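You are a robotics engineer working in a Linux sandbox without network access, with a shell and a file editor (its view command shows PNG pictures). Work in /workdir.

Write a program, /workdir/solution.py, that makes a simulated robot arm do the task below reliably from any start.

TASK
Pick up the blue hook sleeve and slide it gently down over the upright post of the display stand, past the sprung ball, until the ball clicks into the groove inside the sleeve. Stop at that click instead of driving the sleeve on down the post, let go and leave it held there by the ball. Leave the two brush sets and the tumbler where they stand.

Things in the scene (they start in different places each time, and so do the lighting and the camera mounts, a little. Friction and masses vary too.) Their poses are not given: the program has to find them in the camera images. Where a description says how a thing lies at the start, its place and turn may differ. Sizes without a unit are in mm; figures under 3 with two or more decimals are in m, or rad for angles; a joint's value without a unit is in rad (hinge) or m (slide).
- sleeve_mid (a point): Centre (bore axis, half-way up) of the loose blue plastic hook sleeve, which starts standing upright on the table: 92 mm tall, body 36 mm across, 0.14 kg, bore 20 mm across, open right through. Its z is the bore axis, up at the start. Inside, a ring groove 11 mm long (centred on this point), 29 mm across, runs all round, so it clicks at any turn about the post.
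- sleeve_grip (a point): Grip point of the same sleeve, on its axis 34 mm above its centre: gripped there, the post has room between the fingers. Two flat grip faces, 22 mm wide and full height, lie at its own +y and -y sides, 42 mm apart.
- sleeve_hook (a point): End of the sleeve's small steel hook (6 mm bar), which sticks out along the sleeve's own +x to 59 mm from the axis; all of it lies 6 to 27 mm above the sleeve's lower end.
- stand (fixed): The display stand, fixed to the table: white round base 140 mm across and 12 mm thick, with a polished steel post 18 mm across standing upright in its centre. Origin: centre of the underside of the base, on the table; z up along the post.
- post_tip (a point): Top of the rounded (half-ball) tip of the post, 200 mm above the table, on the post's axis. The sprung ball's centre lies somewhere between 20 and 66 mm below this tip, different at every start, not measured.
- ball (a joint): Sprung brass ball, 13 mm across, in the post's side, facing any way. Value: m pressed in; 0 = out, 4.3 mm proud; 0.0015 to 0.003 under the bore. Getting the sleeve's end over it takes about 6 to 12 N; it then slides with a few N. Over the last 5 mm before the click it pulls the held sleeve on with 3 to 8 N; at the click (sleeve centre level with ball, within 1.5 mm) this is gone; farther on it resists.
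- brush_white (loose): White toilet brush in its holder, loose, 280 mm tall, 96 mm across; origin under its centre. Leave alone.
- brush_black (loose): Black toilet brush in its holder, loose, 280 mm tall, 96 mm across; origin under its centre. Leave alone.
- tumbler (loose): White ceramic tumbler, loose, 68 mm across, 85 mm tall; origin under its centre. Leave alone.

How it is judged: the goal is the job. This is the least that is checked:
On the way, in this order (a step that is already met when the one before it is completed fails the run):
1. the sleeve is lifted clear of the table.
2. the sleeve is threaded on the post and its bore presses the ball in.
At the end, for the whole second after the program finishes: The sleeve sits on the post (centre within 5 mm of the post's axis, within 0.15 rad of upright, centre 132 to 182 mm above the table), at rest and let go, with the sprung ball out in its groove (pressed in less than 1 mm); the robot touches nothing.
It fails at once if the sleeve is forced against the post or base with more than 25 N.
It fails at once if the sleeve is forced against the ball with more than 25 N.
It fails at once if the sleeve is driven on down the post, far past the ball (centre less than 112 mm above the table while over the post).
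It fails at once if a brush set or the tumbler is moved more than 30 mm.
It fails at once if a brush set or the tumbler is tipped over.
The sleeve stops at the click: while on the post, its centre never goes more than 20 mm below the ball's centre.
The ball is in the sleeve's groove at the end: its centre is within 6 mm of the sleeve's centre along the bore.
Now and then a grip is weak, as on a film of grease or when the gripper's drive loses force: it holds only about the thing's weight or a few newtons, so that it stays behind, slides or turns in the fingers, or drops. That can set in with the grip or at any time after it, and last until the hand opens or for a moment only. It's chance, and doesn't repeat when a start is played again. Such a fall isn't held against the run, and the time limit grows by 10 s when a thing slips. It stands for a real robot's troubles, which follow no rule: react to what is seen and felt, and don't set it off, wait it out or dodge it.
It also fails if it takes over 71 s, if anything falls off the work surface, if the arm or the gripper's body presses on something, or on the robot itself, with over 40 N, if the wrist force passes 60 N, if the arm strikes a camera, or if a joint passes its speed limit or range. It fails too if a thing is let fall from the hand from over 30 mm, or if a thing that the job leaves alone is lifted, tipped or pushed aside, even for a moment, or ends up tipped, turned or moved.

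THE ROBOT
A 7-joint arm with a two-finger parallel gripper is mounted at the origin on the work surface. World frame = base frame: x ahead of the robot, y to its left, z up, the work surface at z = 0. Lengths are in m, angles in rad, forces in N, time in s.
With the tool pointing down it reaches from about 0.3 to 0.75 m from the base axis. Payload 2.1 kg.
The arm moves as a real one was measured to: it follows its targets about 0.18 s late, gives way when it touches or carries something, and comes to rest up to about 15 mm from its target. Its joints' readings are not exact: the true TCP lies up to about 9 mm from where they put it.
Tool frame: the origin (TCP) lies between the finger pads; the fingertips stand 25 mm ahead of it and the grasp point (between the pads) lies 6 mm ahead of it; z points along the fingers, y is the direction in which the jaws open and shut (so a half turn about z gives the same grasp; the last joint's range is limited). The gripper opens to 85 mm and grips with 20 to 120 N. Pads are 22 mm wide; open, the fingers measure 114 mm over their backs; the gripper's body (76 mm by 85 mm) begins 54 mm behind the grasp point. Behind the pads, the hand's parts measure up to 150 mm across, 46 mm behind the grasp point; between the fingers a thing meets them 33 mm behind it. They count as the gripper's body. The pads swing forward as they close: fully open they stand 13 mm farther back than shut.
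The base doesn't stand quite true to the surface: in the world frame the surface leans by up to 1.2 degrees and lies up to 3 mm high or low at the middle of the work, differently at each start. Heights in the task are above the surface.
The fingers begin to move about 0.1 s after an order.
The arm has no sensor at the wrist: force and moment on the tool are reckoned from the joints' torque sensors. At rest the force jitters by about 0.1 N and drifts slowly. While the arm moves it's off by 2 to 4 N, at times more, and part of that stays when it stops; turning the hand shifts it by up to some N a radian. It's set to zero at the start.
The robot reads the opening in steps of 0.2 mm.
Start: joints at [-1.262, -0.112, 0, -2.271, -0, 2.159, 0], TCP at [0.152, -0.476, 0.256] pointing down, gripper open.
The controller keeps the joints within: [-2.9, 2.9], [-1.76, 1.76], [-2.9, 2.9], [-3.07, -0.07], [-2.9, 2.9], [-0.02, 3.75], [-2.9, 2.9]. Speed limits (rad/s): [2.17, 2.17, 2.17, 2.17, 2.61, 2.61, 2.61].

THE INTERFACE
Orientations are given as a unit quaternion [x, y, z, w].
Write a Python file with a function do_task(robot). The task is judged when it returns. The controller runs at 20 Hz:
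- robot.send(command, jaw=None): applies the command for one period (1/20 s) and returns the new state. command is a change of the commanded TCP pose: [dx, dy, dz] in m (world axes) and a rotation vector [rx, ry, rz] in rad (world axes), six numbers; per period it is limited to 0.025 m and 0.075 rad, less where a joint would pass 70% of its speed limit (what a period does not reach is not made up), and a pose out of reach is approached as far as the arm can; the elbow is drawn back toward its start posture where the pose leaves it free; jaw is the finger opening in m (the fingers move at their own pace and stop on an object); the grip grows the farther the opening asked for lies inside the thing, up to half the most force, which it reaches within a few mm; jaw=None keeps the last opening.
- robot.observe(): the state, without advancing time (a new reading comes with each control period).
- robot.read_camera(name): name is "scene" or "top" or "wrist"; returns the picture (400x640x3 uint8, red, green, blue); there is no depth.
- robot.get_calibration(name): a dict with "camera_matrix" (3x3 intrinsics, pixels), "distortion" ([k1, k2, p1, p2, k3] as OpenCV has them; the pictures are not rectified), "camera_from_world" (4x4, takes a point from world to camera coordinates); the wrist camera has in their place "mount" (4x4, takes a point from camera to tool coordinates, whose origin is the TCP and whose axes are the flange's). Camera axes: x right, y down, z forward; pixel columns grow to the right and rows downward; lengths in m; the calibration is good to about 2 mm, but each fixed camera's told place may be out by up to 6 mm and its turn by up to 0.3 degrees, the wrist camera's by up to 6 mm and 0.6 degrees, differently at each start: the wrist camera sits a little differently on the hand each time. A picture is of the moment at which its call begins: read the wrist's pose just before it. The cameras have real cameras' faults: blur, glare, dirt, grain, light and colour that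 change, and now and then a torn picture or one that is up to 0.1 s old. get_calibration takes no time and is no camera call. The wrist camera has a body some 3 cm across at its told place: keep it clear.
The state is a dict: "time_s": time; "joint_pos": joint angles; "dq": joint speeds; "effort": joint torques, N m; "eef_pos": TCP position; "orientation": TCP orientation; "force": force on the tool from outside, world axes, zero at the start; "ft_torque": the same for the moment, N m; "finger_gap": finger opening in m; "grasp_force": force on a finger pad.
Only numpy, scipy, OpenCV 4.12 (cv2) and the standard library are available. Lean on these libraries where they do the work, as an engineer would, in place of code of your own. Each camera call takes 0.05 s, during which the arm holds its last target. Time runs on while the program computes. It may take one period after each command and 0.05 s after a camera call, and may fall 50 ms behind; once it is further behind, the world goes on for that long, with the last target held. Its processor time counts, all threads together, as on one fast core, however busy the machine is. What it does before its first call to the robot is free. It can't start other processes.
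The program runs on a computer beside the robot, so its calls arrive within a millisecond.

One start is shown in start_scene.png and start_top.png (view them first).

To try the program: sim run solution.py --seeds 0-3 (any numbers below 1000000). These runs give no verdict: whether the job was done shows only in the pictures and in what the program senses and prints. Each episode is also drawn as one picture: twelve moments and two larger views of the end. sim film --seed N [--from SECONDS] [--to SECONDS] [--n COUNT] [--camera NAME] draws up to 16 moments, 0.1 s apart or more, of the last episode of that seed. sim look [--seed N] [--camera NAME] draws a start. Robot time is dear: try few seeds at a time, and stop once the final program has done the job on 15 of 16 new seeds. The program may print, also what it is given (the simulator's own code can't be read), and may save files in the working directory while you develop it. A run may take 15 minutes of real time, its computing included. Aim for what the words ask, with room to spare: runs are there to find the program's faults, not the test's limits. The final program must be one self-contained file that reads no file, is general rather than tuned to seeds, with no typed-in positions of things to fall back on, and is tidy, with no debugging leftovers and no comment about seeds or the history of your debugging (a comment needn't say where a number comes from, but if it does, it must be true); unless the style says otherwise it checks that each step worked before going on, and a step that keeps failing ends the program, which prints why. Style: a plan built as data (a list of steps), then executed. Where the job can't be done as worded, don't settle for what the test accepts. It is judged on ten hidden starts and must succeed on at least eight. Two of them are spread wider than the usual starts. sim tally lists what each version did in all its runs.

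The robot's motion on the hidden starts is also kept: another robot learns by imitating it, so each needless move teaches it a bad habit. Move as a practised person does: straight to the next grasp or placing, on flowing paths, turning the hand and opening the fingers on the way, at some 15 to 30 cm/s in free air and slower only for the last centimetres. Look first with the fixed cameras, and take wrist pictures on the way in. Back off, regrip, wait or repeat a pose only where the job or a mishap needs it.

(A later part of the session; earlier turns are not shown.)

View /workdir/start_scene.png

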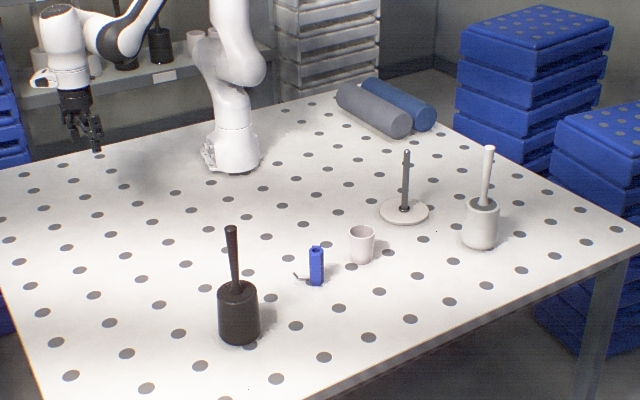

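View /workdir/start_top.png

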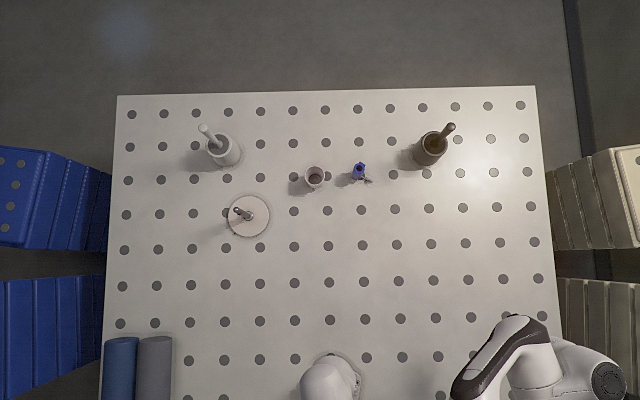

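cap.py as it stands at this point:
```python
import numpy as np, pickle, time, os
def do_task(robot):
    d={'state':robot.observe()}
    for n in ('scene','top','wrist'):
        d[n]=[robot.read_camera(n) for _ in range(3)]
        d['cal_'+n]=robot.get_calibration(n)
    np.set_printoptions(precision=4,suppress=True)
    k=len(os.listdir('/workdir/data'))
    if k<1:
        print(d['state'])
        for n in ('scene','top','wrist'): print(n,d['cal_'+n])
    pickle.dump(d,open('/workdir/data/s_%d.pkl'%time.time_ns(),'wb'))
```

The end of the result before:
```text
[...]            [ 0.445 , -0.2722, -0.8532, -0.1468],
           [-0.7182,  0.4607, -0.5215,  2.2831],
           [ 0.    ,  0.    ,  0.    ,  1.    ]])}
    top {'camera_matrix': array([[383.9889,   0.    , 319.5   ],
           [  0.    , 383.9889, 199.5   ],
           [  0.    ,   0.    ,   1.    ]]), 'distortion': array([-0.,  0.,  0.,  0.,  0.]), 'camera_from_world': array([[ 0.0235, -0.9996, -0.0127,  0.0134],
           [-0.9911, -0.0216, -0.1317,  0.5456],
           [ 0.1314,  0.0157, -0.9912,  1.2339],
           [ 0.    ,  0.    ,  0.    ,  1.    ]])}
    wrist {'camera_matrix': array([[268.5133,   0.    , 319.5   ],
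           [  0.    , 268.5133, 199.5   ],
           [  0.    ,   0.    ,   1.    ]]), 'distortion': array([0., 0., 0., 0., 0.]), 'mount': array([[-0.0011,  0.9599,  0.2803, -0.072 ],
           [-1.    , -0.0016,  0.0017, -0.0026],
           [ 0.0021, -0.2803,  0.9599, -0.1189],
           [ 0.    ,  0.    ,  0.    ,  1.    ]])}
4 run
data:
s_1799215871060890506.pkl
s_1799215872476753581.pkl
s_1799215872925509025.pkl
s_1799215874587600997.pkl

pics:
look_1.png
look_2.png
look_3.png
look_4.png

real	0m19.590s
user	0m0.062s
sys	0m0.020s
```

```bash
cd /workdir; sim run cap.py --seeds 4-15 | grep -v peaks; cat > mont.py <<'E'
import pickle,glob,cv2,numpy as np
fs=sorted(glob.glob('data/s_*.pkl'))
D=[pickle.load(open(f,'rb')) for f in fs]
np.set_printoptions(precision=4,suppress=True,linewidth=200)
for d in D:
    print([(-np.array(d['cal_'+n]['camera_from_world'])[:3,:3].T@np.array(d['cal_'+n]['camera_from_world'])[:3,3]) for n in ('scene','top')], d['cal_wrist']['mount'][:3,3],d['cal_wrist']['mount'][:3,2],d['cal_wrist']['camera_matrix'][0], d['cal_wrist']['distortion'][0])
for n in ('scene','top','wrist'):
    ims=[d[n][0][:,:,::-1] for d in D]
    if n=='top': ims=[i[40:340,80:560] for i in ims]
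    if n=='scene': ims=[i[80:380,120:600] for i in ims]
    if n=='wrist': ims=[cv2.resize(i,(480,300)) for i in ims]
    cv2.imwrite('pics/m_%s.png'%n,np.vstack([np.hstack(ims[i:i+4]) for i in range(0,16,4)]))
E
python mont.py
```

View /workdir/pics/m_scene.png

View /workdir/pics/m_top.png

View /workdir/pics/m_wrist.png

```text
seed 4: ran (1.75 s)
seed 5: ran (1.75 s)
seed 6: ran (1.75 s)
seed 7: ran (1.75 s)
seed 8: ran (1.75 s)
seed 9: ran (1.75 s)
seed 10: ran (1.75 s)
seed 11: ran (1.75 s)
seed 12: ran (1.75 s)
seed 13: ran (1.75 s)
seed 14: ran (1.75 s)
seed 15: ran (1.75 s)
12 run
[array([ 1.8624, -0.8433,  1.0683]), array([0.3783, 0.0058, 1.2951])] [-0.072  -0.0026 -0.1189] [0.2803 0.0017 0.9599] [268.5133   0.     319.5   ] 0.0
[array([ 1.8805, -0.8363,  1.0403]), array([0.3864, 0.0121, 1.2986])] [-0.072  -0.0027 -0.1189] [0.2803 0.0017 0.9599] [268.5133   0.     319.5   ] 0.0
[array([ 1.8844, -0.8482,  1.0026]), array([0.401 , 0.0146, 1.2968])] [-0.072  -0.0026 -0.1189] [0.2803 0.0017 0.9599] [268.5133   0.     319.5   ] 0.0
[array([ 1.8652, -0.8397,  1.0549]), array([ 0.3975, -0.0116,  1.2758])] [-0.072  -0.0026 -0.1189] [0.2803 0.0017 0.9599] [268.5133   0.     319.5   ] 0.0
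[array([ 1.8495, -0.8617,  1.0227]), array([ 0.3644, -0.017 ,  1.2778])] [-0.072  -0.0027 -0.1189] [0.2803 0.0017 0.9599] [268.5133   0.     319.5   ] 0.0
[array([ 1.8814, -0.8374,  1.0352]), array([ 0.4351, -0.0055,  1.2918])] [-0.072  -0.0026 -0.1189] [0.2803 0.0017 0.9599] [268.5133   0.     319.5   ] 0.0
[array([ 1.8932, -0.8085,  1.039 ]), array([0.3959, 0.0046, 1.3026])] [-0.072  -0.0026 -0.1189] [0.2803 0.0017 0.9599] [268.5133   0.     319.5   ] 0.0
[array([ 1.8716, -0.858 ,  1.0319]), array([0.39  , 0.0029, 1.2846])] [-0.072  -0.0026 -0.1189] [0.2803 0.0017 0.9599] [268.5133   0.     319.5   ] 0.0
[array([ 1.9053, -0.827 ,  1.0145]), array([0.4205, 0.0238, 1.2908])] [-0.072  -0.0027 -0.1189] [0.2803 0.0017 0.9599] [268.5133   0.     319.5   ] 0.0
[array([ 1.8514, -0.8046,  1.06  ]), array([0.3764, 0.0136, 1.3009])] [-0.072  -0.0027 -0.1189] [0.2803 0.0017 0.9599] [268.5133   0.     319.5   ] 0.0
[array([ 1.8821, -0.8309,  1.0234]), array([ 0.4341, -0.0065,  1.3077])] [-0.072  -0.0026 -0.1189] [0.2803 0.0017 0.9599] [268.5133   0.     319.5   ] 0.0
[array([ 1.8862, -0.8136,  1.0221]), array([0.4074, 0.0217, 1.3002])] [-0.072  -0.0026 -0.1189] [0.2803 0.0017 0.9599] [268.5133   0.     319.5   ] 0.0
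[array([ 1.8573, -0.8119,  1.0843]), array([0.3822, 0.0321, 1.2866])] [-0.072  -0.0026 -0.1189] [0.2803 0.0017 0.9599] [268.5133   0.     319.5   ] 0.0
[array([ 1.8739, -0.8303,  1.0599]), array([0.3988, 0.0224, 1.2904])] [-0.072  -0.0026 -0.1189] [0.2803 0.0017 0.9599] [268.5133   0.     319.5   ] 0.0
[array([ 1.8631, -0.8684,  1.0226]), array([ 0.3823, -0.0028,  1.2965])] [-0.072  -0.0026 -0.1189] [0.2803 0.0017 0.9599] [268.5133   0.     319.5   ] 0.0
[array([ 1.9011, -0.8325,  1.0314]), array([0.429 , 0.0032, 1.3025])] [-0.072  -0.0027 -0.1189] [0.2803 0.0017 0.9599] [268.5133   0.     319.5   ] 0.0
```

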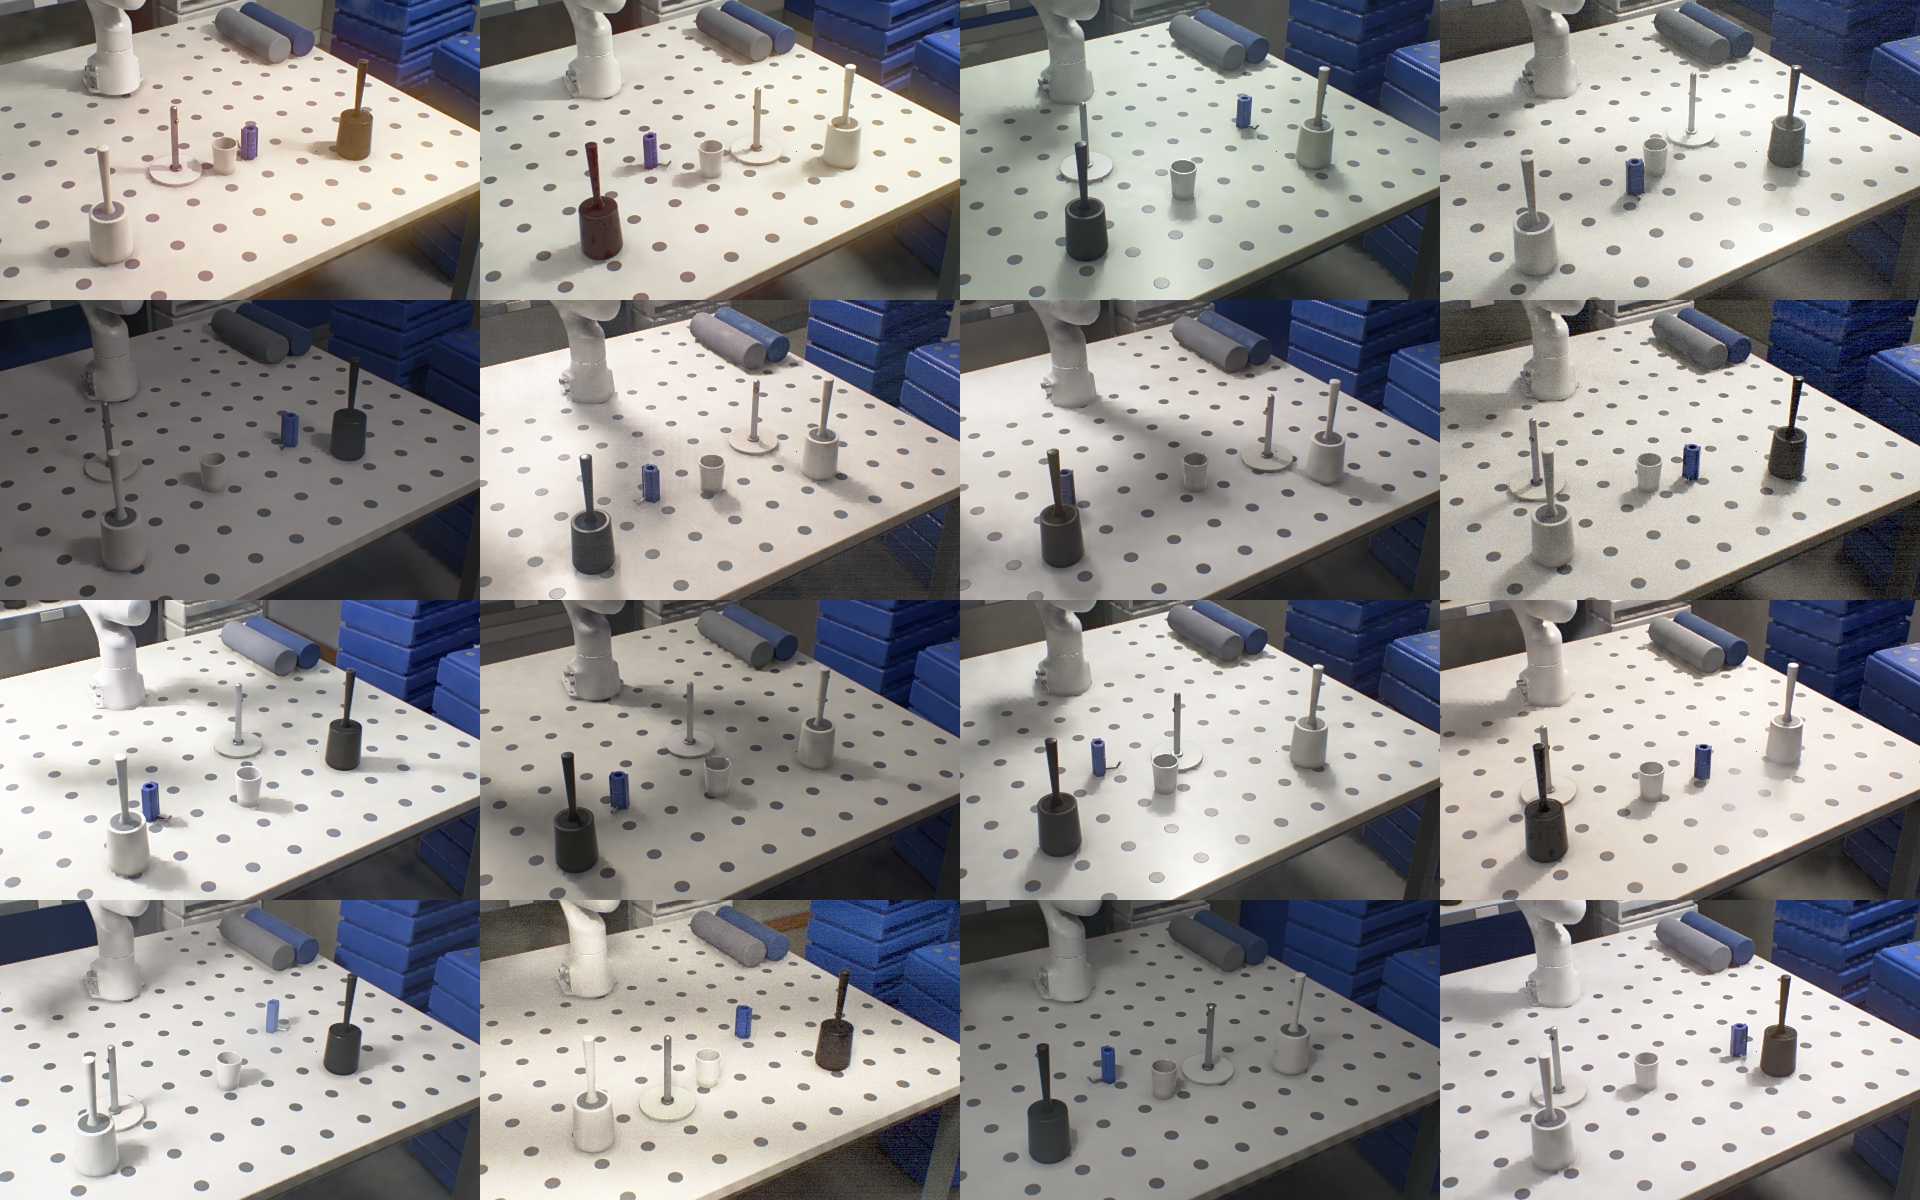

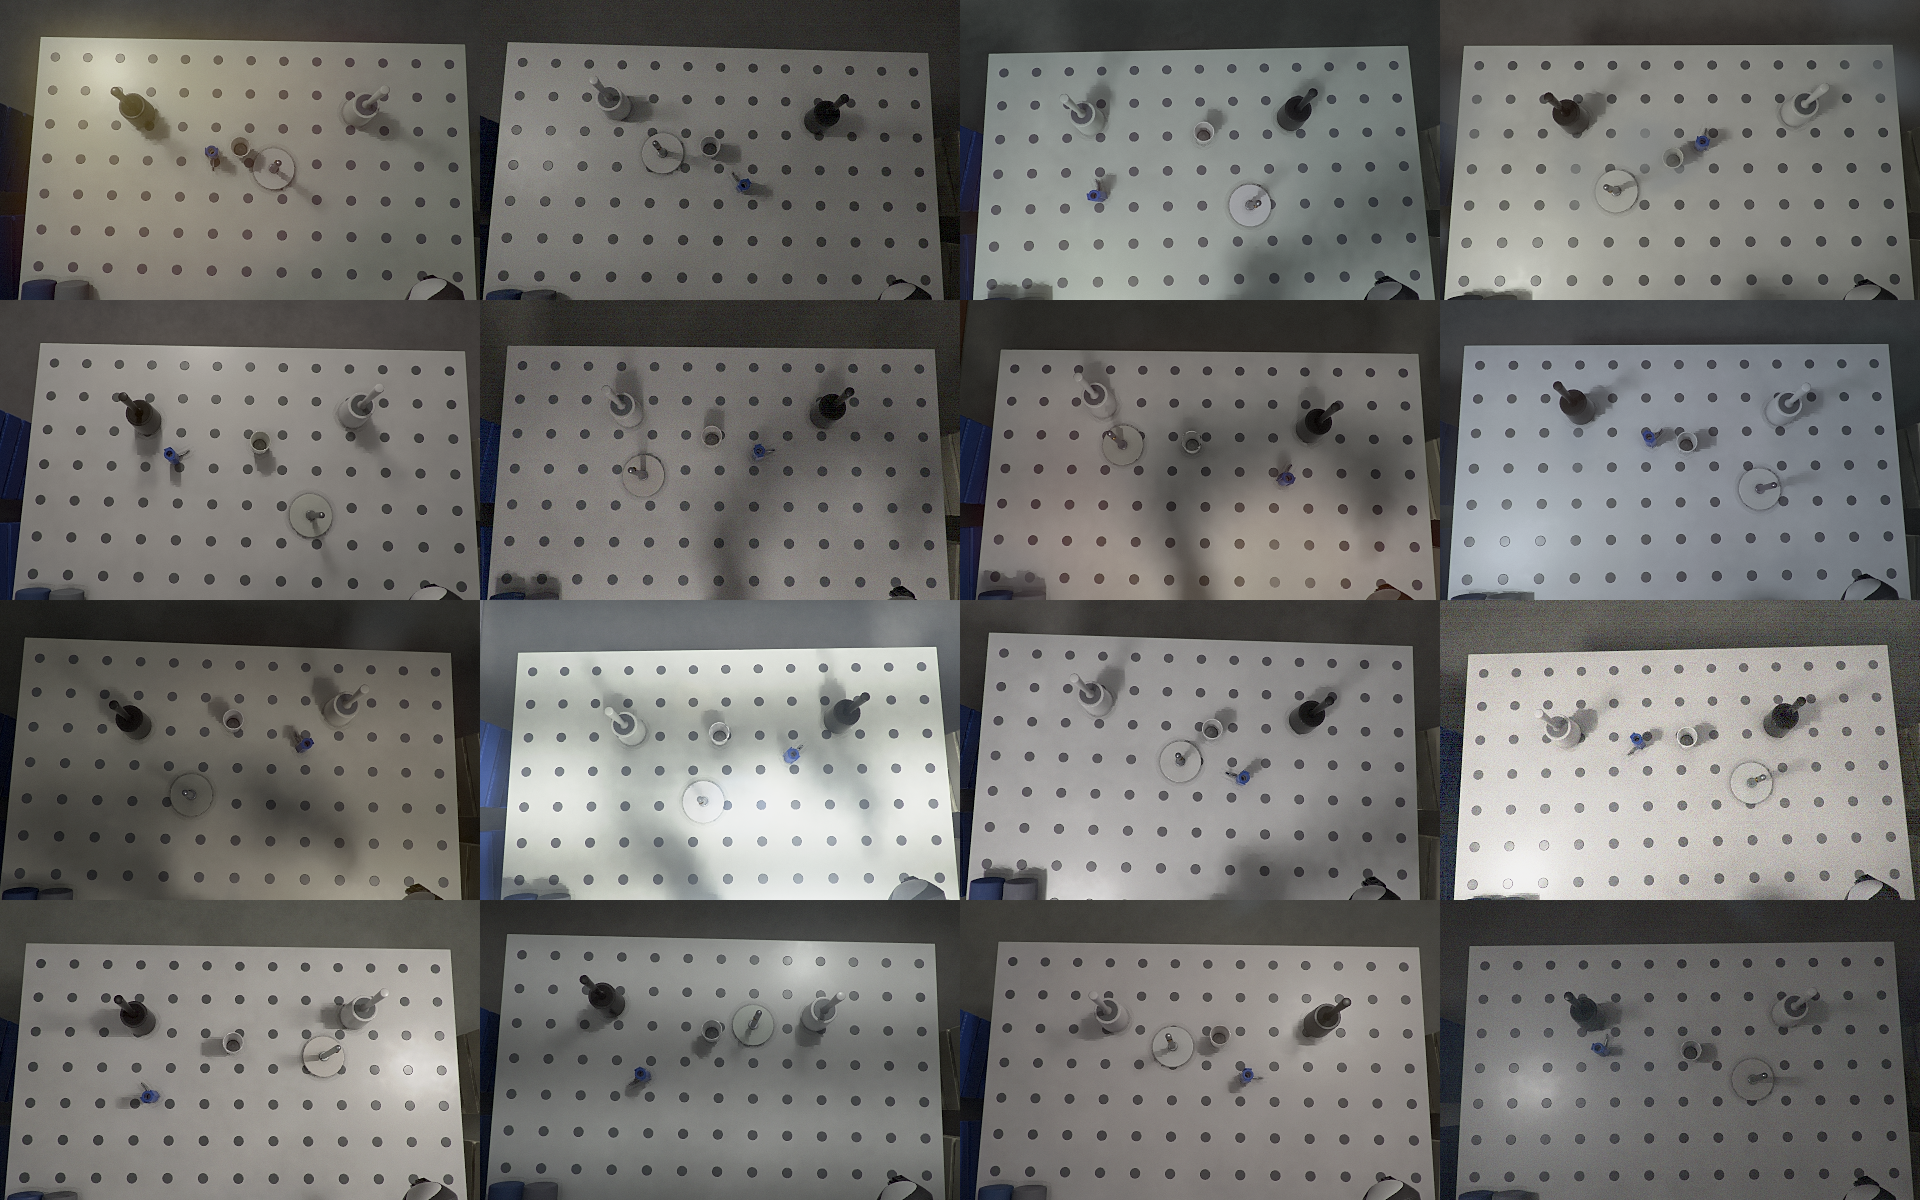

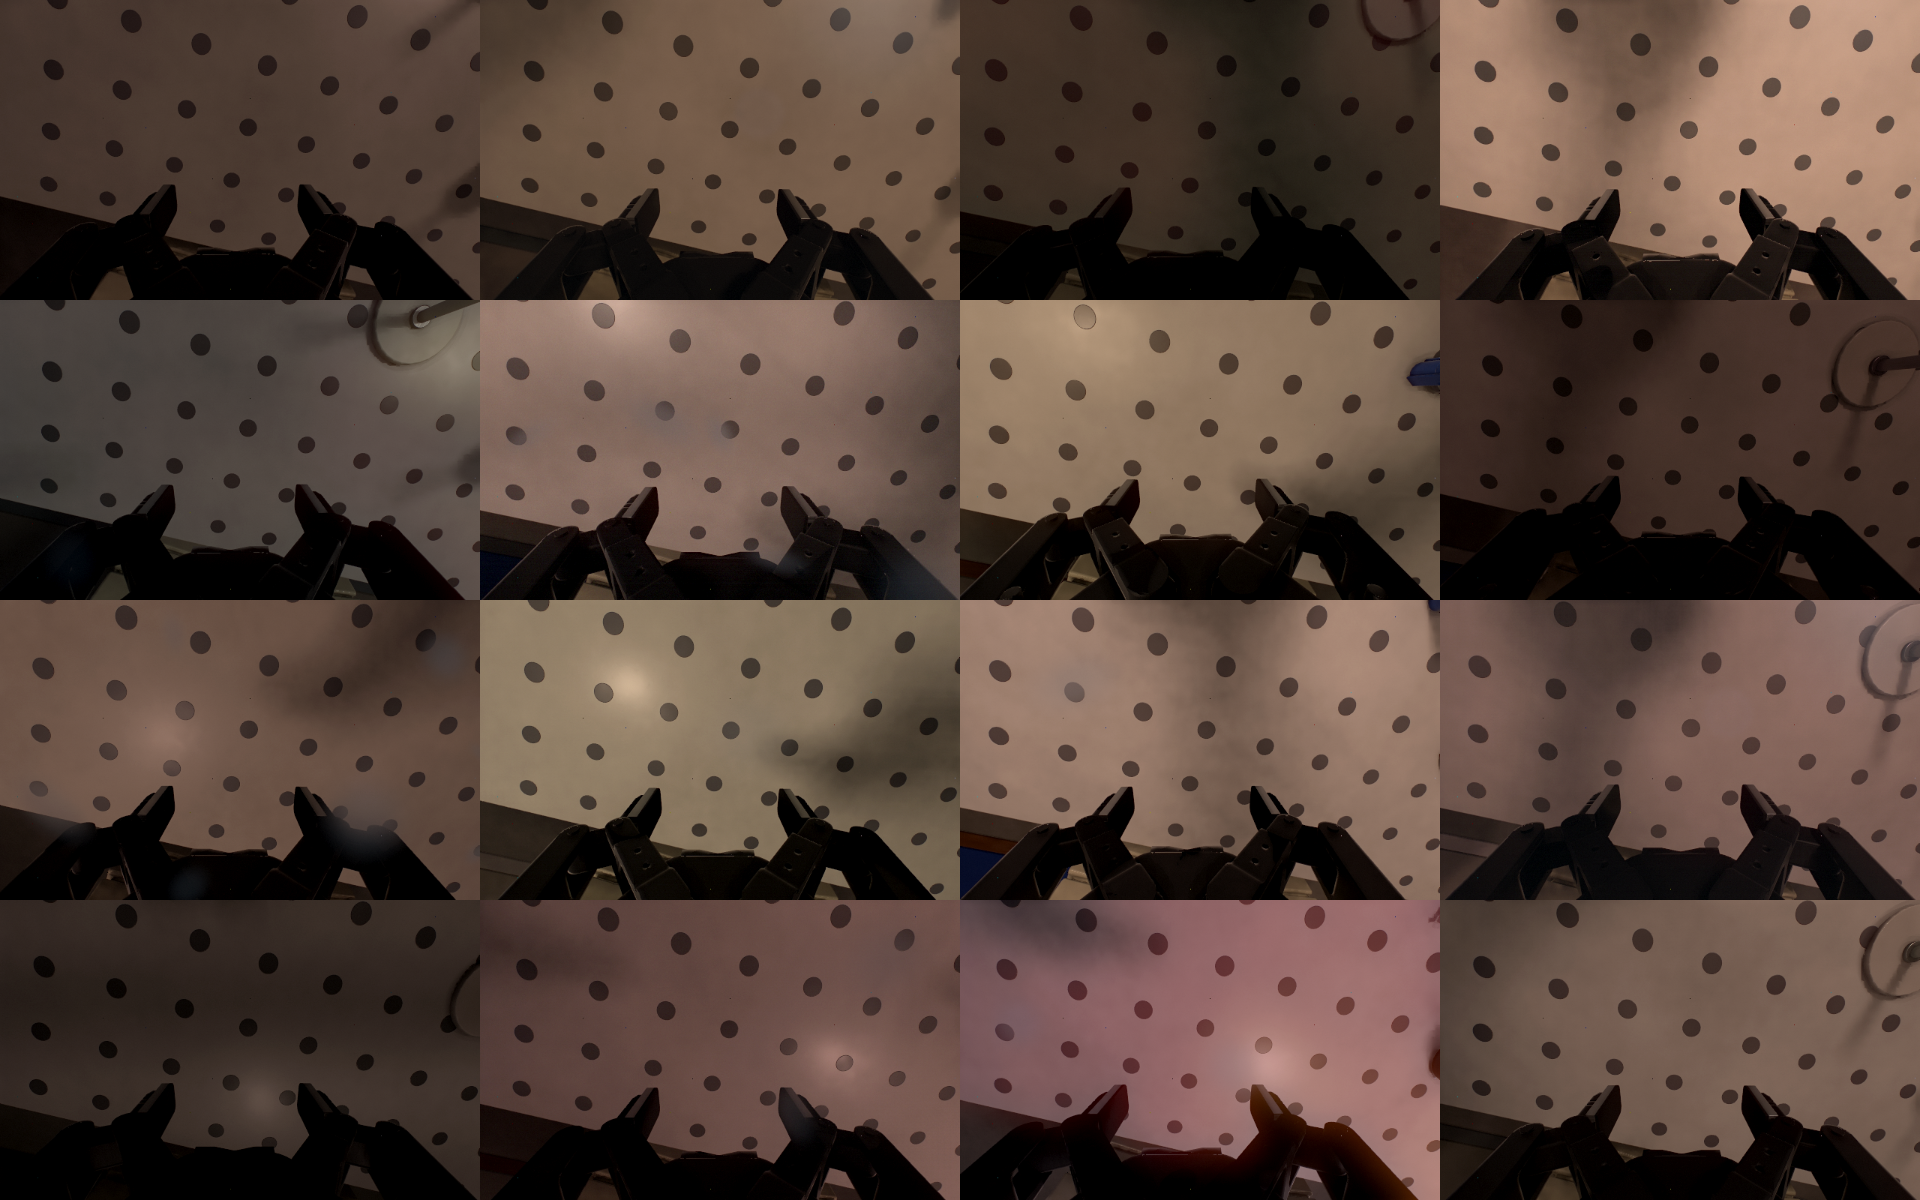

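```bash
cd /workdir; cat > t1.py <<'E'
import pickle,glob,cv2,numpy as np
fs=sorted(glob.glob('data/s_*.pkl'))
D=[pickle.load(open(f,'rb')) for f in fs]
np.set_printoptions(precision=4,suppress=True,linewidth=200)
def rect(d,n,z,res=0.001,x0=0.1,x1=1.0,y0=-.7,y1=.7):
    c=d['cal_'+n];T=np.array(c['camera_from_world'])
    X,Y=np.meshgrid(np.arange(x1,x0,-res),np.arange(y1,y0,-res),indexing='ij')
    P=np.stack([X,Y,X*0+z],-1)@T[:3,:3].T+T[:3,3]
    u=P[...,:2]/P[...,2:];u=u*(1+c['distortion'][0]*(u**2).sum(-1,keepdims=True))
    K=c['camera_matrix'];u=(u*K[0,0]+K[:2,2]).astype('f4')
    return cv2.remap(np.mean(d[n],0).astype('u1'),u[...,0],u[...,1],cv2.INTER_CUBIC)[...,::-1]
cv2.imwrite('pics/a.png',np.vstack([rect(D[0],'top',0),rect(D[0],'scene',0)]))
cr=[]
for d in D:
    im=np.mean(d['top'],0);b=cv2.GaussianBlur((im[...,2]-im[...,1])/(im.sum(2)+30),(0,0),2)
    b[:90]=0;b[300:]=0;b[:,:140]=0;b[:,500:]=0
    y,x=np.unravel_index(b.argmax(),b.shape)
    c=im[y-25:y+25,x-25:x+25];c=c*220/np.percentile(c,90)
    cr.append(cv2.resize(c.clip(0,255).astype('u1'),None,fx=7,fy=7,interpolation=cv2.INTER_CUBIC)[...,::-1])
cv2.imwrite('pics/b.png',np.vstack([np.hstack(cr[i:i+4]) for i in range(0,16,4)]))
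E
python t1.py
```

View /workdir/pics/a.png

View /workdir/pics/b.png

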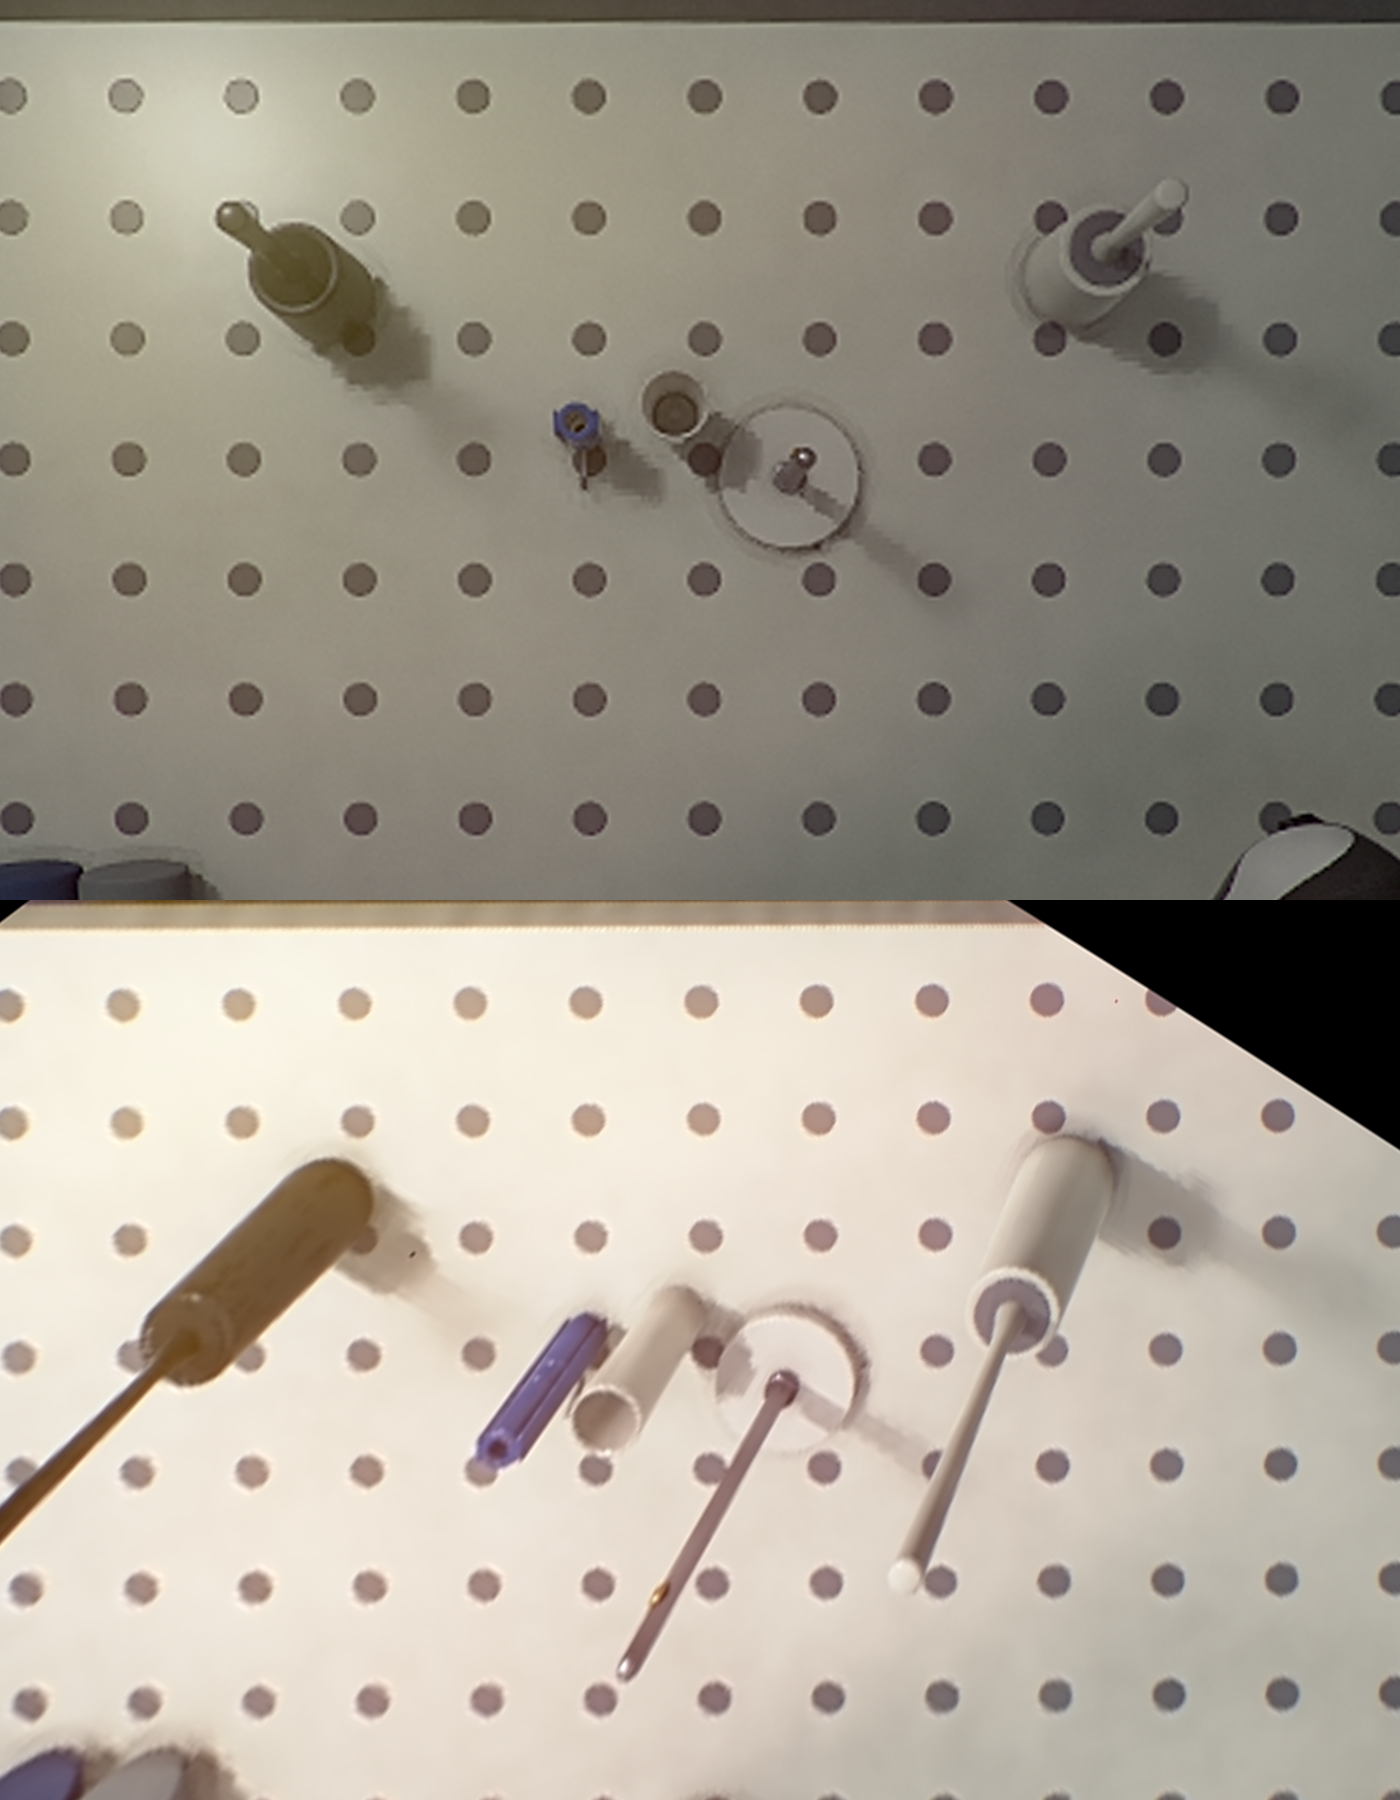

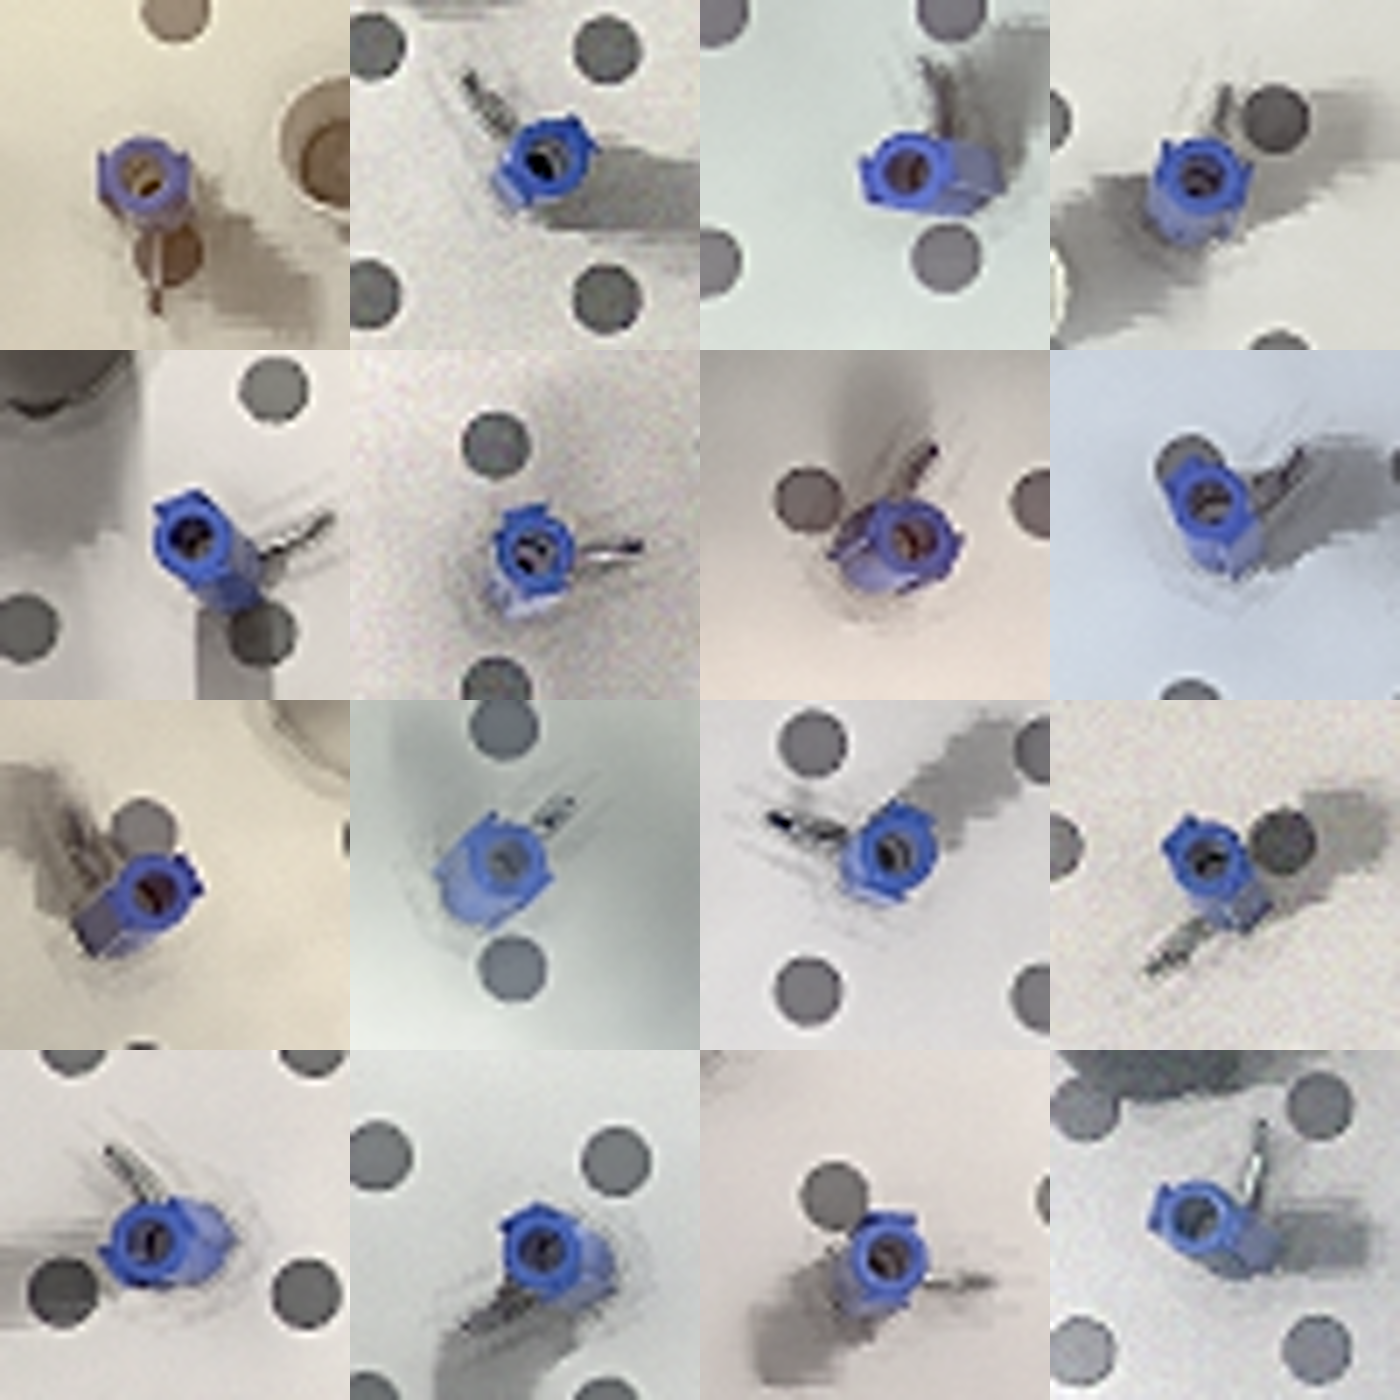

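```bash
cd /workdir; cat > vis.py <<'E'
import cv2
import numpy as np
from scipy.optimize import least_squares
from scipy.spatial.transform import Rotation
cv2.setNumThreads(1)
DOT_RADIUS=0.017
WORK=(0.2,0.9,-0.6,0.6)

def pose(rotvec=(0,0,0), position=(0,0,0)):
    T=np.eye(4); T[:3,:3]=cv2.Rodrigues(np.asarray(rotvec,float))[0]; T[:3,3]=position
    return T
def apply(T,p): return np.asarray(p)@T[:3,:3].T+T[:3,3]
inv=np.linalg.inv
def on_plane(xy,z=0.):
    xy=np.asarray(xy,float)
    return np.concatenate([xy,np.full(xy.shape[:-1]+(1,),z)],-1)

class View:
    def __init__(s,image,K,T):
        s.image=image; s.K=K; s.T=T   # T: table from camera
        s.gray=np.log(image.sum(2)/3+4)
    def project(s,p,T=None):
        T=s.T if T is None else T
        q=(np.asarray(p)-T[:3,3])@T[:3,:3]@s.K.T
        return q[...,:2]/np.maximum(q[...,2:],1e-3)
    def hit(s,px,z=0.):
        d=on_plane(px,1.)@inv(s.K).T@s.T[:3,:3].T
        return s.T[:3,3]+d*(z-s.T[2,3])/d[...,2:]
    def rectify(s,layer,box,step,z=0.):
        x0,x1,y0,y1=box
        H=s.K@inv(s.T)[:3]@np.array([[step,0,x0],[0,step,y0],[0,0,z],[0,0,1]])
        return cv2.warpPerspective(layer,H,(int((x1-x0)/step),int((y1-y0)/step)),flags=cv2.INTER_LINEAR|cv2.WARP_INVERSE_MAP)

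def find_dots(view,box,step=0.0025):
    flat=view.rectify(view.gray,box,step)
    n=int(1.5*DOT_RADIUS/step)
    r=np.hypot(*np.mgrid[-n:n+1,-n:n+1])
    t=np.clip((r-DOT_RADIUS/step)/1.5+.5,0,1).astype('f4')
    m=cv2.matchTemplate(flat,t,cv2.TM_CCOEFF_NORMED)
    m[cv2.erode(flat,np.ones(t.shape,'u1'))[n:-n,n:-n]<1]=0
    v,u=np.nonzero(((m>.88)&(m==cv2.dilate(m,np.ones((9,9),'u1'))))[1:-1,1:-1]); u+=1;v+=1
    du=(m[v,u+1]-m[v,u-1])/(2*(2*m[v,u]-m[v,u+1]-m[v,u-1])+1e-9)
    dv=(m[v+1,u]-m[v-1,u])/(2*(2*m[v,u]-m[v+1,u]-m[v-1,u])+1e-9)
    return np.c_[u+du+n,v+dv+n]*step+[box[0],box[2]]

class Table:
    def __init__(s,top,scene):
        views=[top,scene]
        dots=[find_dots(v,(0.05,0.95,-.7,.7)) for v in views]
        d=dots[0]
        diff=(d[:,None]-d[None]).reshape(-1,2); L=np.linalg.norm(diff,axis=1)
        near=np.median(np.sort(L.reshape(len(d),-1),1)[:,1])
        diff=diff[(L>.7*near)&(L<1.25*near)]
        a=np.median(diff[diff[:,0]>.7*near],0); b=np.median(diff[diff[:,1]>.7*near],0)
        s.origin=d[np.linalg.norm(d-d.mean(0),axis=1).argmin()]; s.basis=np.array([a,b])
        cells=[np.round((x-s.origin)@inv(s.basis)) for x in dots]
        px=[v.project(on_plane(x)) for v,x in zip(views,dots)]
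        def unpack(p):
            basis=np.diag(p[2:4])@pose((0,0,p[4]))[:2,:2].T
            lean=pose((0,0,0),(.5,0,0))@pose((p[5],p[6],0),(0,0,p[7]))@pose((0,0,0),(-.5,0,0))
            return p[:2],basis,lean,[inv(lean)@v.T@pose(e[:3],e[3:]) for v,e in zip(views,p[8:].reshape(2,6))]
        sig=np.r_[.012,.012,.002,np.tile([.003]*3+[.003]*3,2)]
        def res(p):
            o,B,_,Ts=unpack(p)
            return np.concatenate([(v.project(on_plane(o+c@B),T)-x).ravel()/.2 for v,c,x,T in zip(views,cells,px,Ts)]+[p[5:]/sig])
        fit=least_squares(res,np.r_[s.origin,a[0],b[1],np.zeros(16)],loss='soft_l1',x_scale=.003,max_nfev=20,ftol=1e-4)
        s.origin,s.basis,s.lean,(top.T,scene.T)=unpack(fit.x)
        s.fit=fit; s.n=[len(x) for x in dots]
    def register(s,view):
        c=view.T[:2,3]
        d=find_dots(view,(c[0]-.45,c[0]+.45,c[1]-.45,c[1]+.45))
        if len(d)<4: return None
        snapped=s.origin+np.round((d-s.origin)@inv(s.basis))@s.basis
        ok=np.linalg.norm(snapped-d-np.median(snapped-d,0),axis=1)<.02
        if ok.sum()<4: return None
        px=view.project(on_plane(d[ok])); P=on_plane(snapped[ok])
        def res(p): return np.r_[(view.project(P,view.T@pose(p[:3],p[3:]))-px).ravel()/.3,p/.015]
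        fit=least_squares(res,np.zeros(6),loss='soft_l1',x_scale=.003,max_nfev=15,ftol=1e-3)
        view.T=view.T@pose(fit.x[:3],fit.x[3:])
        return ok.sum(),np.median(abs(fit.fun[:-6]))*.3,np.abs(fit.fun[:-6]).max()*.3

def mkview(ims,cal,T=None):
    K=np.array(cal['camera_matrix']);im=np.median(ims,0).astype('f4') if len(ims)>1 else ims[0].astype('f4')
    if np.abs(cal['distortion']).max()>1e-6: im=cv2.undistort(im,K,np.array(cal['distortion']))
    return View(im,K,inv(cal['camera_from_world']) if T is None else T)
def tool(st):
    T=np.eye(4);T[:3,:3]=Rotation.from_quat(st['orientation']).as_matrix();T[:3,3]=st['eef_pos'];return T
E
cat > t2.py <<'E'
import pickle,glob,time
from vis import *
fs=sorted(glob.glob('data/s_*.pkl'))
D=[pickle.load(open(f,'rb')) for f in fs]
np.set_printoptions(precision=4,suppress=True,linewidth=200)
for d in D:
    top,sc=[mkview(d[n],d['cal_'+n]) for n in('top','scene')]
    t=time.time();tb=Table(top,sc);t1=time.time()
    w=mkview(d['wrist'][:1],d['cal_wrist'],inv(tb.lean)@tool(d['state'])@d['cal_wrist']['mount']);T0=w.T.copy()
    t2=time.time();r=tb.register(w);t3=time.time()
    e=inv(T0)@w.T
    print(tb.n,np.r_[tb.origin%tb.fit.x[2:4],tb.fit.x[2:8]],'%.2f'%(np.median(abs(tb.fit.fun))*.2),np.array(r),e[:3,3]*1e3,np.degrees(cv2.Rodrigues(e[:3,:3])[0].ravel()),'%.3f %.3f'%(t1-t,t3-t2))
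E
OMP_NUM_THREADS=1 python t2.py
```

```text
[68, 69] [ 0.0599  0.1125  0.1198  0.1148  0.0012  0.0042 -0.0181 -0.0001] 0.03 [22.      0.0608  2.2842] [4.0997 0.2297 1.4379] [0.301  1.2784 1.5224] 0.169 0.026
[69, 62] [ 0.0624  0.0039  0.1199  0.1149 -0.0012  0.0172 -0.0033  0.0006] 0.03 [22.      0.0372  0.8125] [ 6.9066 -9.019  -0.4475] [0.4084 0.9442 1.2967] 0.176 0.023
[68, 56] [ 0.059   0.0051  0.1202  0.1152 -0.0005  0.0024  0.0163 -0.0009] 0.04 [19.      0.0918  0.3758] [ 7.7457 -8.407   3.6978] [0.5822 1.305  1.7792] 0.158 0.024
[68, 59] [ 0.0621  0.0007  0.1202  0.1152 -0.0037  0.0119  0.0009  0.0014] 0.04 [20.      0.0948  0.21  ] [ 3.5144 -6.0387  3.4134] [0.4539 1.4409 1.9943] 0.123 0.027
[67, 63] [ 0.0561  0.1136  0.1201  0.1151  0.0011  0.0157 -0.0088 -0.0004] 0.03 [21.      0.0777  0.9648] [ 3.2043 -0.9237  4.1297] [0.5654 0.9086 1.728 ] 0.139 0.026
[71, 57] [0.058  0.1143 0.1203 0.1153 0.0026 0.0013 0.0133 0.0003] 0.04 [19.      0.1011  1.0746] [ 0.2323 -1.3744  8.2837] [0.3248 1.3169 1.5584] 0.098 0.024
[68, 58] [ 0.0595  0.0002  0.1201  0.1151 -0.0003 -0.0042  0.0115  0.0005] 0.04 [17.      0.0458  0.2596] [ 3.3643 -0.4723  0.609 ] [0.3747 1.1447 1.8778] 0.119 0.025
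[66, 57] [ 0.0608  0.1131  0.12    0.1149  0.0004  0.0161  0.0015 -0.0006] 0.03 [18.      0.0686  0.3967] [3.5279 4.0437 0.2754] [0.111 1.058 1.205] 0.110 0.022
[70, 63] [ 0.0615  0.1144  0.1201  0.1151 -0.0005 -0.0021  0.0077 -0.0001] 0.04 [19.      0.0837  0.4336] [ 7.5088 -2.1477  3.152 ] [0.335  0.8946 1.1795] 0.098 0.025
[70, 61] [ 0.0552  0.1125  0.1199  0.1149  0.0013 -0.0075 -0.0039 -0.0004] 0.05 [21.      0.0925  0.8945] [-0.088  -3.6578 -4.4432] [0.3192 0.4703 1.2285] 0.098 0.020
[67, 56] [ 0.0657  0.0017  0.12    0.1149 -0.0008  0.0094  0.0108  0.0011] 0.04 [19.      0.046   0.2497] [12.0012 -5.4953  1.269 ] [0.2886 1.5102 1.8465] 0.141 0.023
[62, 57] [ 0.0657  0.0035  0.1198  0.1148 -0.0028 -0.0059  0.0123  0.0012] 0.04 [19.      0.0798  0.4998] [ 7.7987 -6.777   3.3287] [-0.0257  1.0261  1.7072] 0.101 0.026
[67, 72] [ 0.0618  0.0029  0.1199  0.1149 -0.0012 -0.0083 -0.0142 -0.0003] 0.03 [18.      0.0873  0.4551] [ 5.9668 -3.2061  7.985 ] [0.5024 1.471  1.5164] 0.233 0.044
[67, 63] [ 0.0556  0.0061  0.1202  0.1152  0.0007 -0.0057 -0.0091 -0.0003] 0.03 [19.      0.0591  0.4405] [ 0.4835 -9.3757  1.465 ] [0.3339 1.3526 1.4985] 0.194 0.038
[67, 63] [ 0.0614  0.0025  0.1199  0.1149 -0.0024  0.0179 -0.0022 -0.0001] 0.03 [20.      0.0456  0.3758] [10.9363 -2.2996  3.5368] [0.9529 1.3046 1.6248] 0.187 0.038
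[68, 60] [ 0.062   0.0017  0.1199  0.1149 -0.0014  0.0056  0.0095  0.0008] 0.03 [19.      0.0307  0.1364] [ 3.1808 -6.2665  5.3816] [-0.1204  0.9634  1.4845] 0.141 0.035
```

```bash
cd /workdir; cat >> vis.py <<'E'

def ring_map(views,radius,z,step=0.003):
    n=int(radius/step)+3
    y,x=np.mgrid[-n:n+1,-n:n+1]; r=np.hypot(x,y)+1e-9
    ring=np.exp(-.5*((r-radius/step)/.7)**2); ring/=ring.sum()
    total=0
    for view in views:
        flat=view.rectify(view.gray,WORK,step,z)
        gx,gy=cv2.Sobel(flat,-1,1,0,scale=1/8),cv2.Sobel(flat,-1,0,1,scale=1/8)
        power=gx*gx+gy*gy; power+=4*np.median(power)+1e-4
        total=total+cv2.filter2D((gx*gx-gy*gy)/power,-1,ring*(x*x-y*y)/r**2)+cv2.filter2D(2*gx*gy/power,-1,ring*2*x*y/r**2)
    return total/len(views)
def find_rings(views,radius,z,count=1,step=.003):
    m=ring_map(views,radius,z,step); out=[]
    for _ in range(count):
        _,best,_,(u,v)=cv2.minMaxLoc(m)
        out.append((np.array([WORK[0]+u*step,WORK[2]+v*step]),best))
        cv2.circle(m,(u,v),int(2*radius/step),0,-1)
    return out
E
cat > t3.py <<'E'
import pickle,glob,time
from vis import *
fs=sorted(glob.glob('data/s_*.pkl'))
D=[pickle.load(open(f,'rb')) for f in fs]
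np.set_printoptions(precision=3,suppress=True,linewidth=200)
V=[]
for d in D:
    top,sc=[mkview(d[n],d['cal_'+n]) for n in('top','scene')]
    tb=Table(top,sc);V.append((top,sc))
for z in np.arange(.11,.151,.005):
    print('%.3f'%z,np.array([np.mean([[b for _,b in find_rings(v,r,z,2)] for v in V[:4]]) for r in np.arange(.032,.049,.002)]))
for v in V:
    t=time.time()
    print([(p,round(b,2)) for p,b in find_rings(v,.07,.012,2)],[(p,round(b,2)) for p,b in find_rings(v,.033,.085,2)],time.time()-t)
E
OMP_NUM_THREADS=1 python t3.py
```

```text
0.110 [0.552 0.606 0.642 0.651 0.627 0.562 0.481 0.413 0.322]
0.115 [0.607 0.674 0.68  0.652 0.632 0.579 0.506 0.4   0.312]
0.120 [0.534 0.573 0.588 0.583 0.55  0.482 0.412 0.348 0.288]
0.125 [0.444 0.466 0.447 0.42  0.393 0.369 0.34  0.302 0.274]
0.130 [0.369 0.377 0.377 0.359 0.339 0.336 0.31  0.281 0.256]
0.135 [0.338 0.327 0.323 0.321 0.309 0.303 0.286 0.27  0.256]
0.140 [0.353 0.334 0.314 0.307 0.293 0.287 0.278 0.268 0.26 ]
0.145 [0.37  0.359 0.342 0.332 0.314 0.304 0.292 0.275 0.255]
0.150 [0.407 0.41  0.4   0.379 0.348 0.319 0.294 0.273 0.258]
[(array([ 0.524, -0.087]), 0.64), (array([0.698, 0.378]), 0.27)] [(array([0.584, 0.024]), 0.62), (array([0.707, 0.381]), 0.38)] 0.07233095169067383
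[(array([0.593, 0.195]), 0.6), (array([ 0.704, -0.357]), 0.28)] [(array([0.608, 0.036]), 0.62), (array([0.755, 0.363]), 0.38)] 0.07115769386291504
[(array([ 0.416, -0.156]), 0.64), (array([ 0.716, -0.309]), 0.3)] [(array([ 0.656, -0.006]), 0.72), (array([ 0.68 , -0.288]), 0.53)] 0.06758832931518555
[(array([0.467, 0.207]), 0.53), (array([0.716, 0.366]), 0.25)] [(array([0.569, 0.018]), 0.64), (array([ 0.695, -0.378]), 0.41)] 0.07048344612121582
[(array([ 0.392, -0.21 ]), 0.6), (array([0.692, 0.348]), 0.3)] [(array([ 0.614, -0.042]), 0.6), (array([ 0.695, -0.336]), 0.49)] 0.06451749801635742
[(array([0.518, 0.252]), 0.56), (array([ 0.74 , -0.369]), 0.23)] [(array([0.644, 0.024]), 0.69), (array([ 0.698, -0.336]), 0.47)] 0.0698235034942627
[(array([0.626, 0.288]), 0.57), (array([ 0.695, -0.36 ]), 0.33)] [(array([0.629, 0.045]), 0.5), (array([ 0.656, -0.339]), 0.4)] 0.07026553153991699
[(array([ 0.458, -0.264]), 0.5), (array([0.743, 0.351]), 0.28)] [(array([ 0.611, -0.024]), 0.7), (array([ 0.692, -0.33 ]), 0.41)] 0.06952881813049316
[(array([0.449, 0.147]), 0.6), (array([0.692, 0.354]), 0.26)] [(array([0.689, 0.021]), 0.69), (array([ 0.704, -0.321]), 0.4)] 0.08348298072814941
[(array([0.428, 0.075]), 0.6), (array([0.674, 0.324]), 0.31)] [(array([0.647, 0.024]), 0.57), (array([ 0.8  , -0.423]), 0.39)] 0.09460139274597168
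[(array([0.539, 0.06 ]), 0.56), (array([ 0.698, -0.354]), 0.36)] [(array([ 0.644, -0.042]), 0.65), (array([ 0.662, -0.336]), 0.44)] 0.09345841407775879
[(array([ 0.491, -0.228]), 0.43), (array([ 0.698, -0.33 ]), 0.29)] [(array([ 0.644, -0.018]), 0.65), (array([ 0.659, -0.306]), 0.36)] 0.09359574317932129
[(array([ 0.587, -0.282]), 0.49), (array([0.698, 0.339]), 0.32)] [(array([0.617, 0.024]), 0.61), (array([ 0.689, -0.375]), 0.43)] 0.09465527534484863
[(array([ 0.668, -0.105]), 0.59), (array([0.746, 0.375]), 0.3)] [(array([0.629, 0.033]), 0.54), (array([0.734, 0.387]), 0.4)] 0.08679056167602539
[(array([0.608, 0.117]), 0.7), (array([0.698, 0.324]), 0.32)] [(array([ 0.629, -0.036]), 0.64), (array([ 0.695, -0.384]), 0.38)] 0.08983683586120605
[(array([ 0.494, -0.228]), 0.48), (array([0.695, 0.306]), 0.22)] [(array([ 0.587, -0.027]), 0.66), (array([ 0.725, -0.363]), 0.39)] 0.06767988204956055
```

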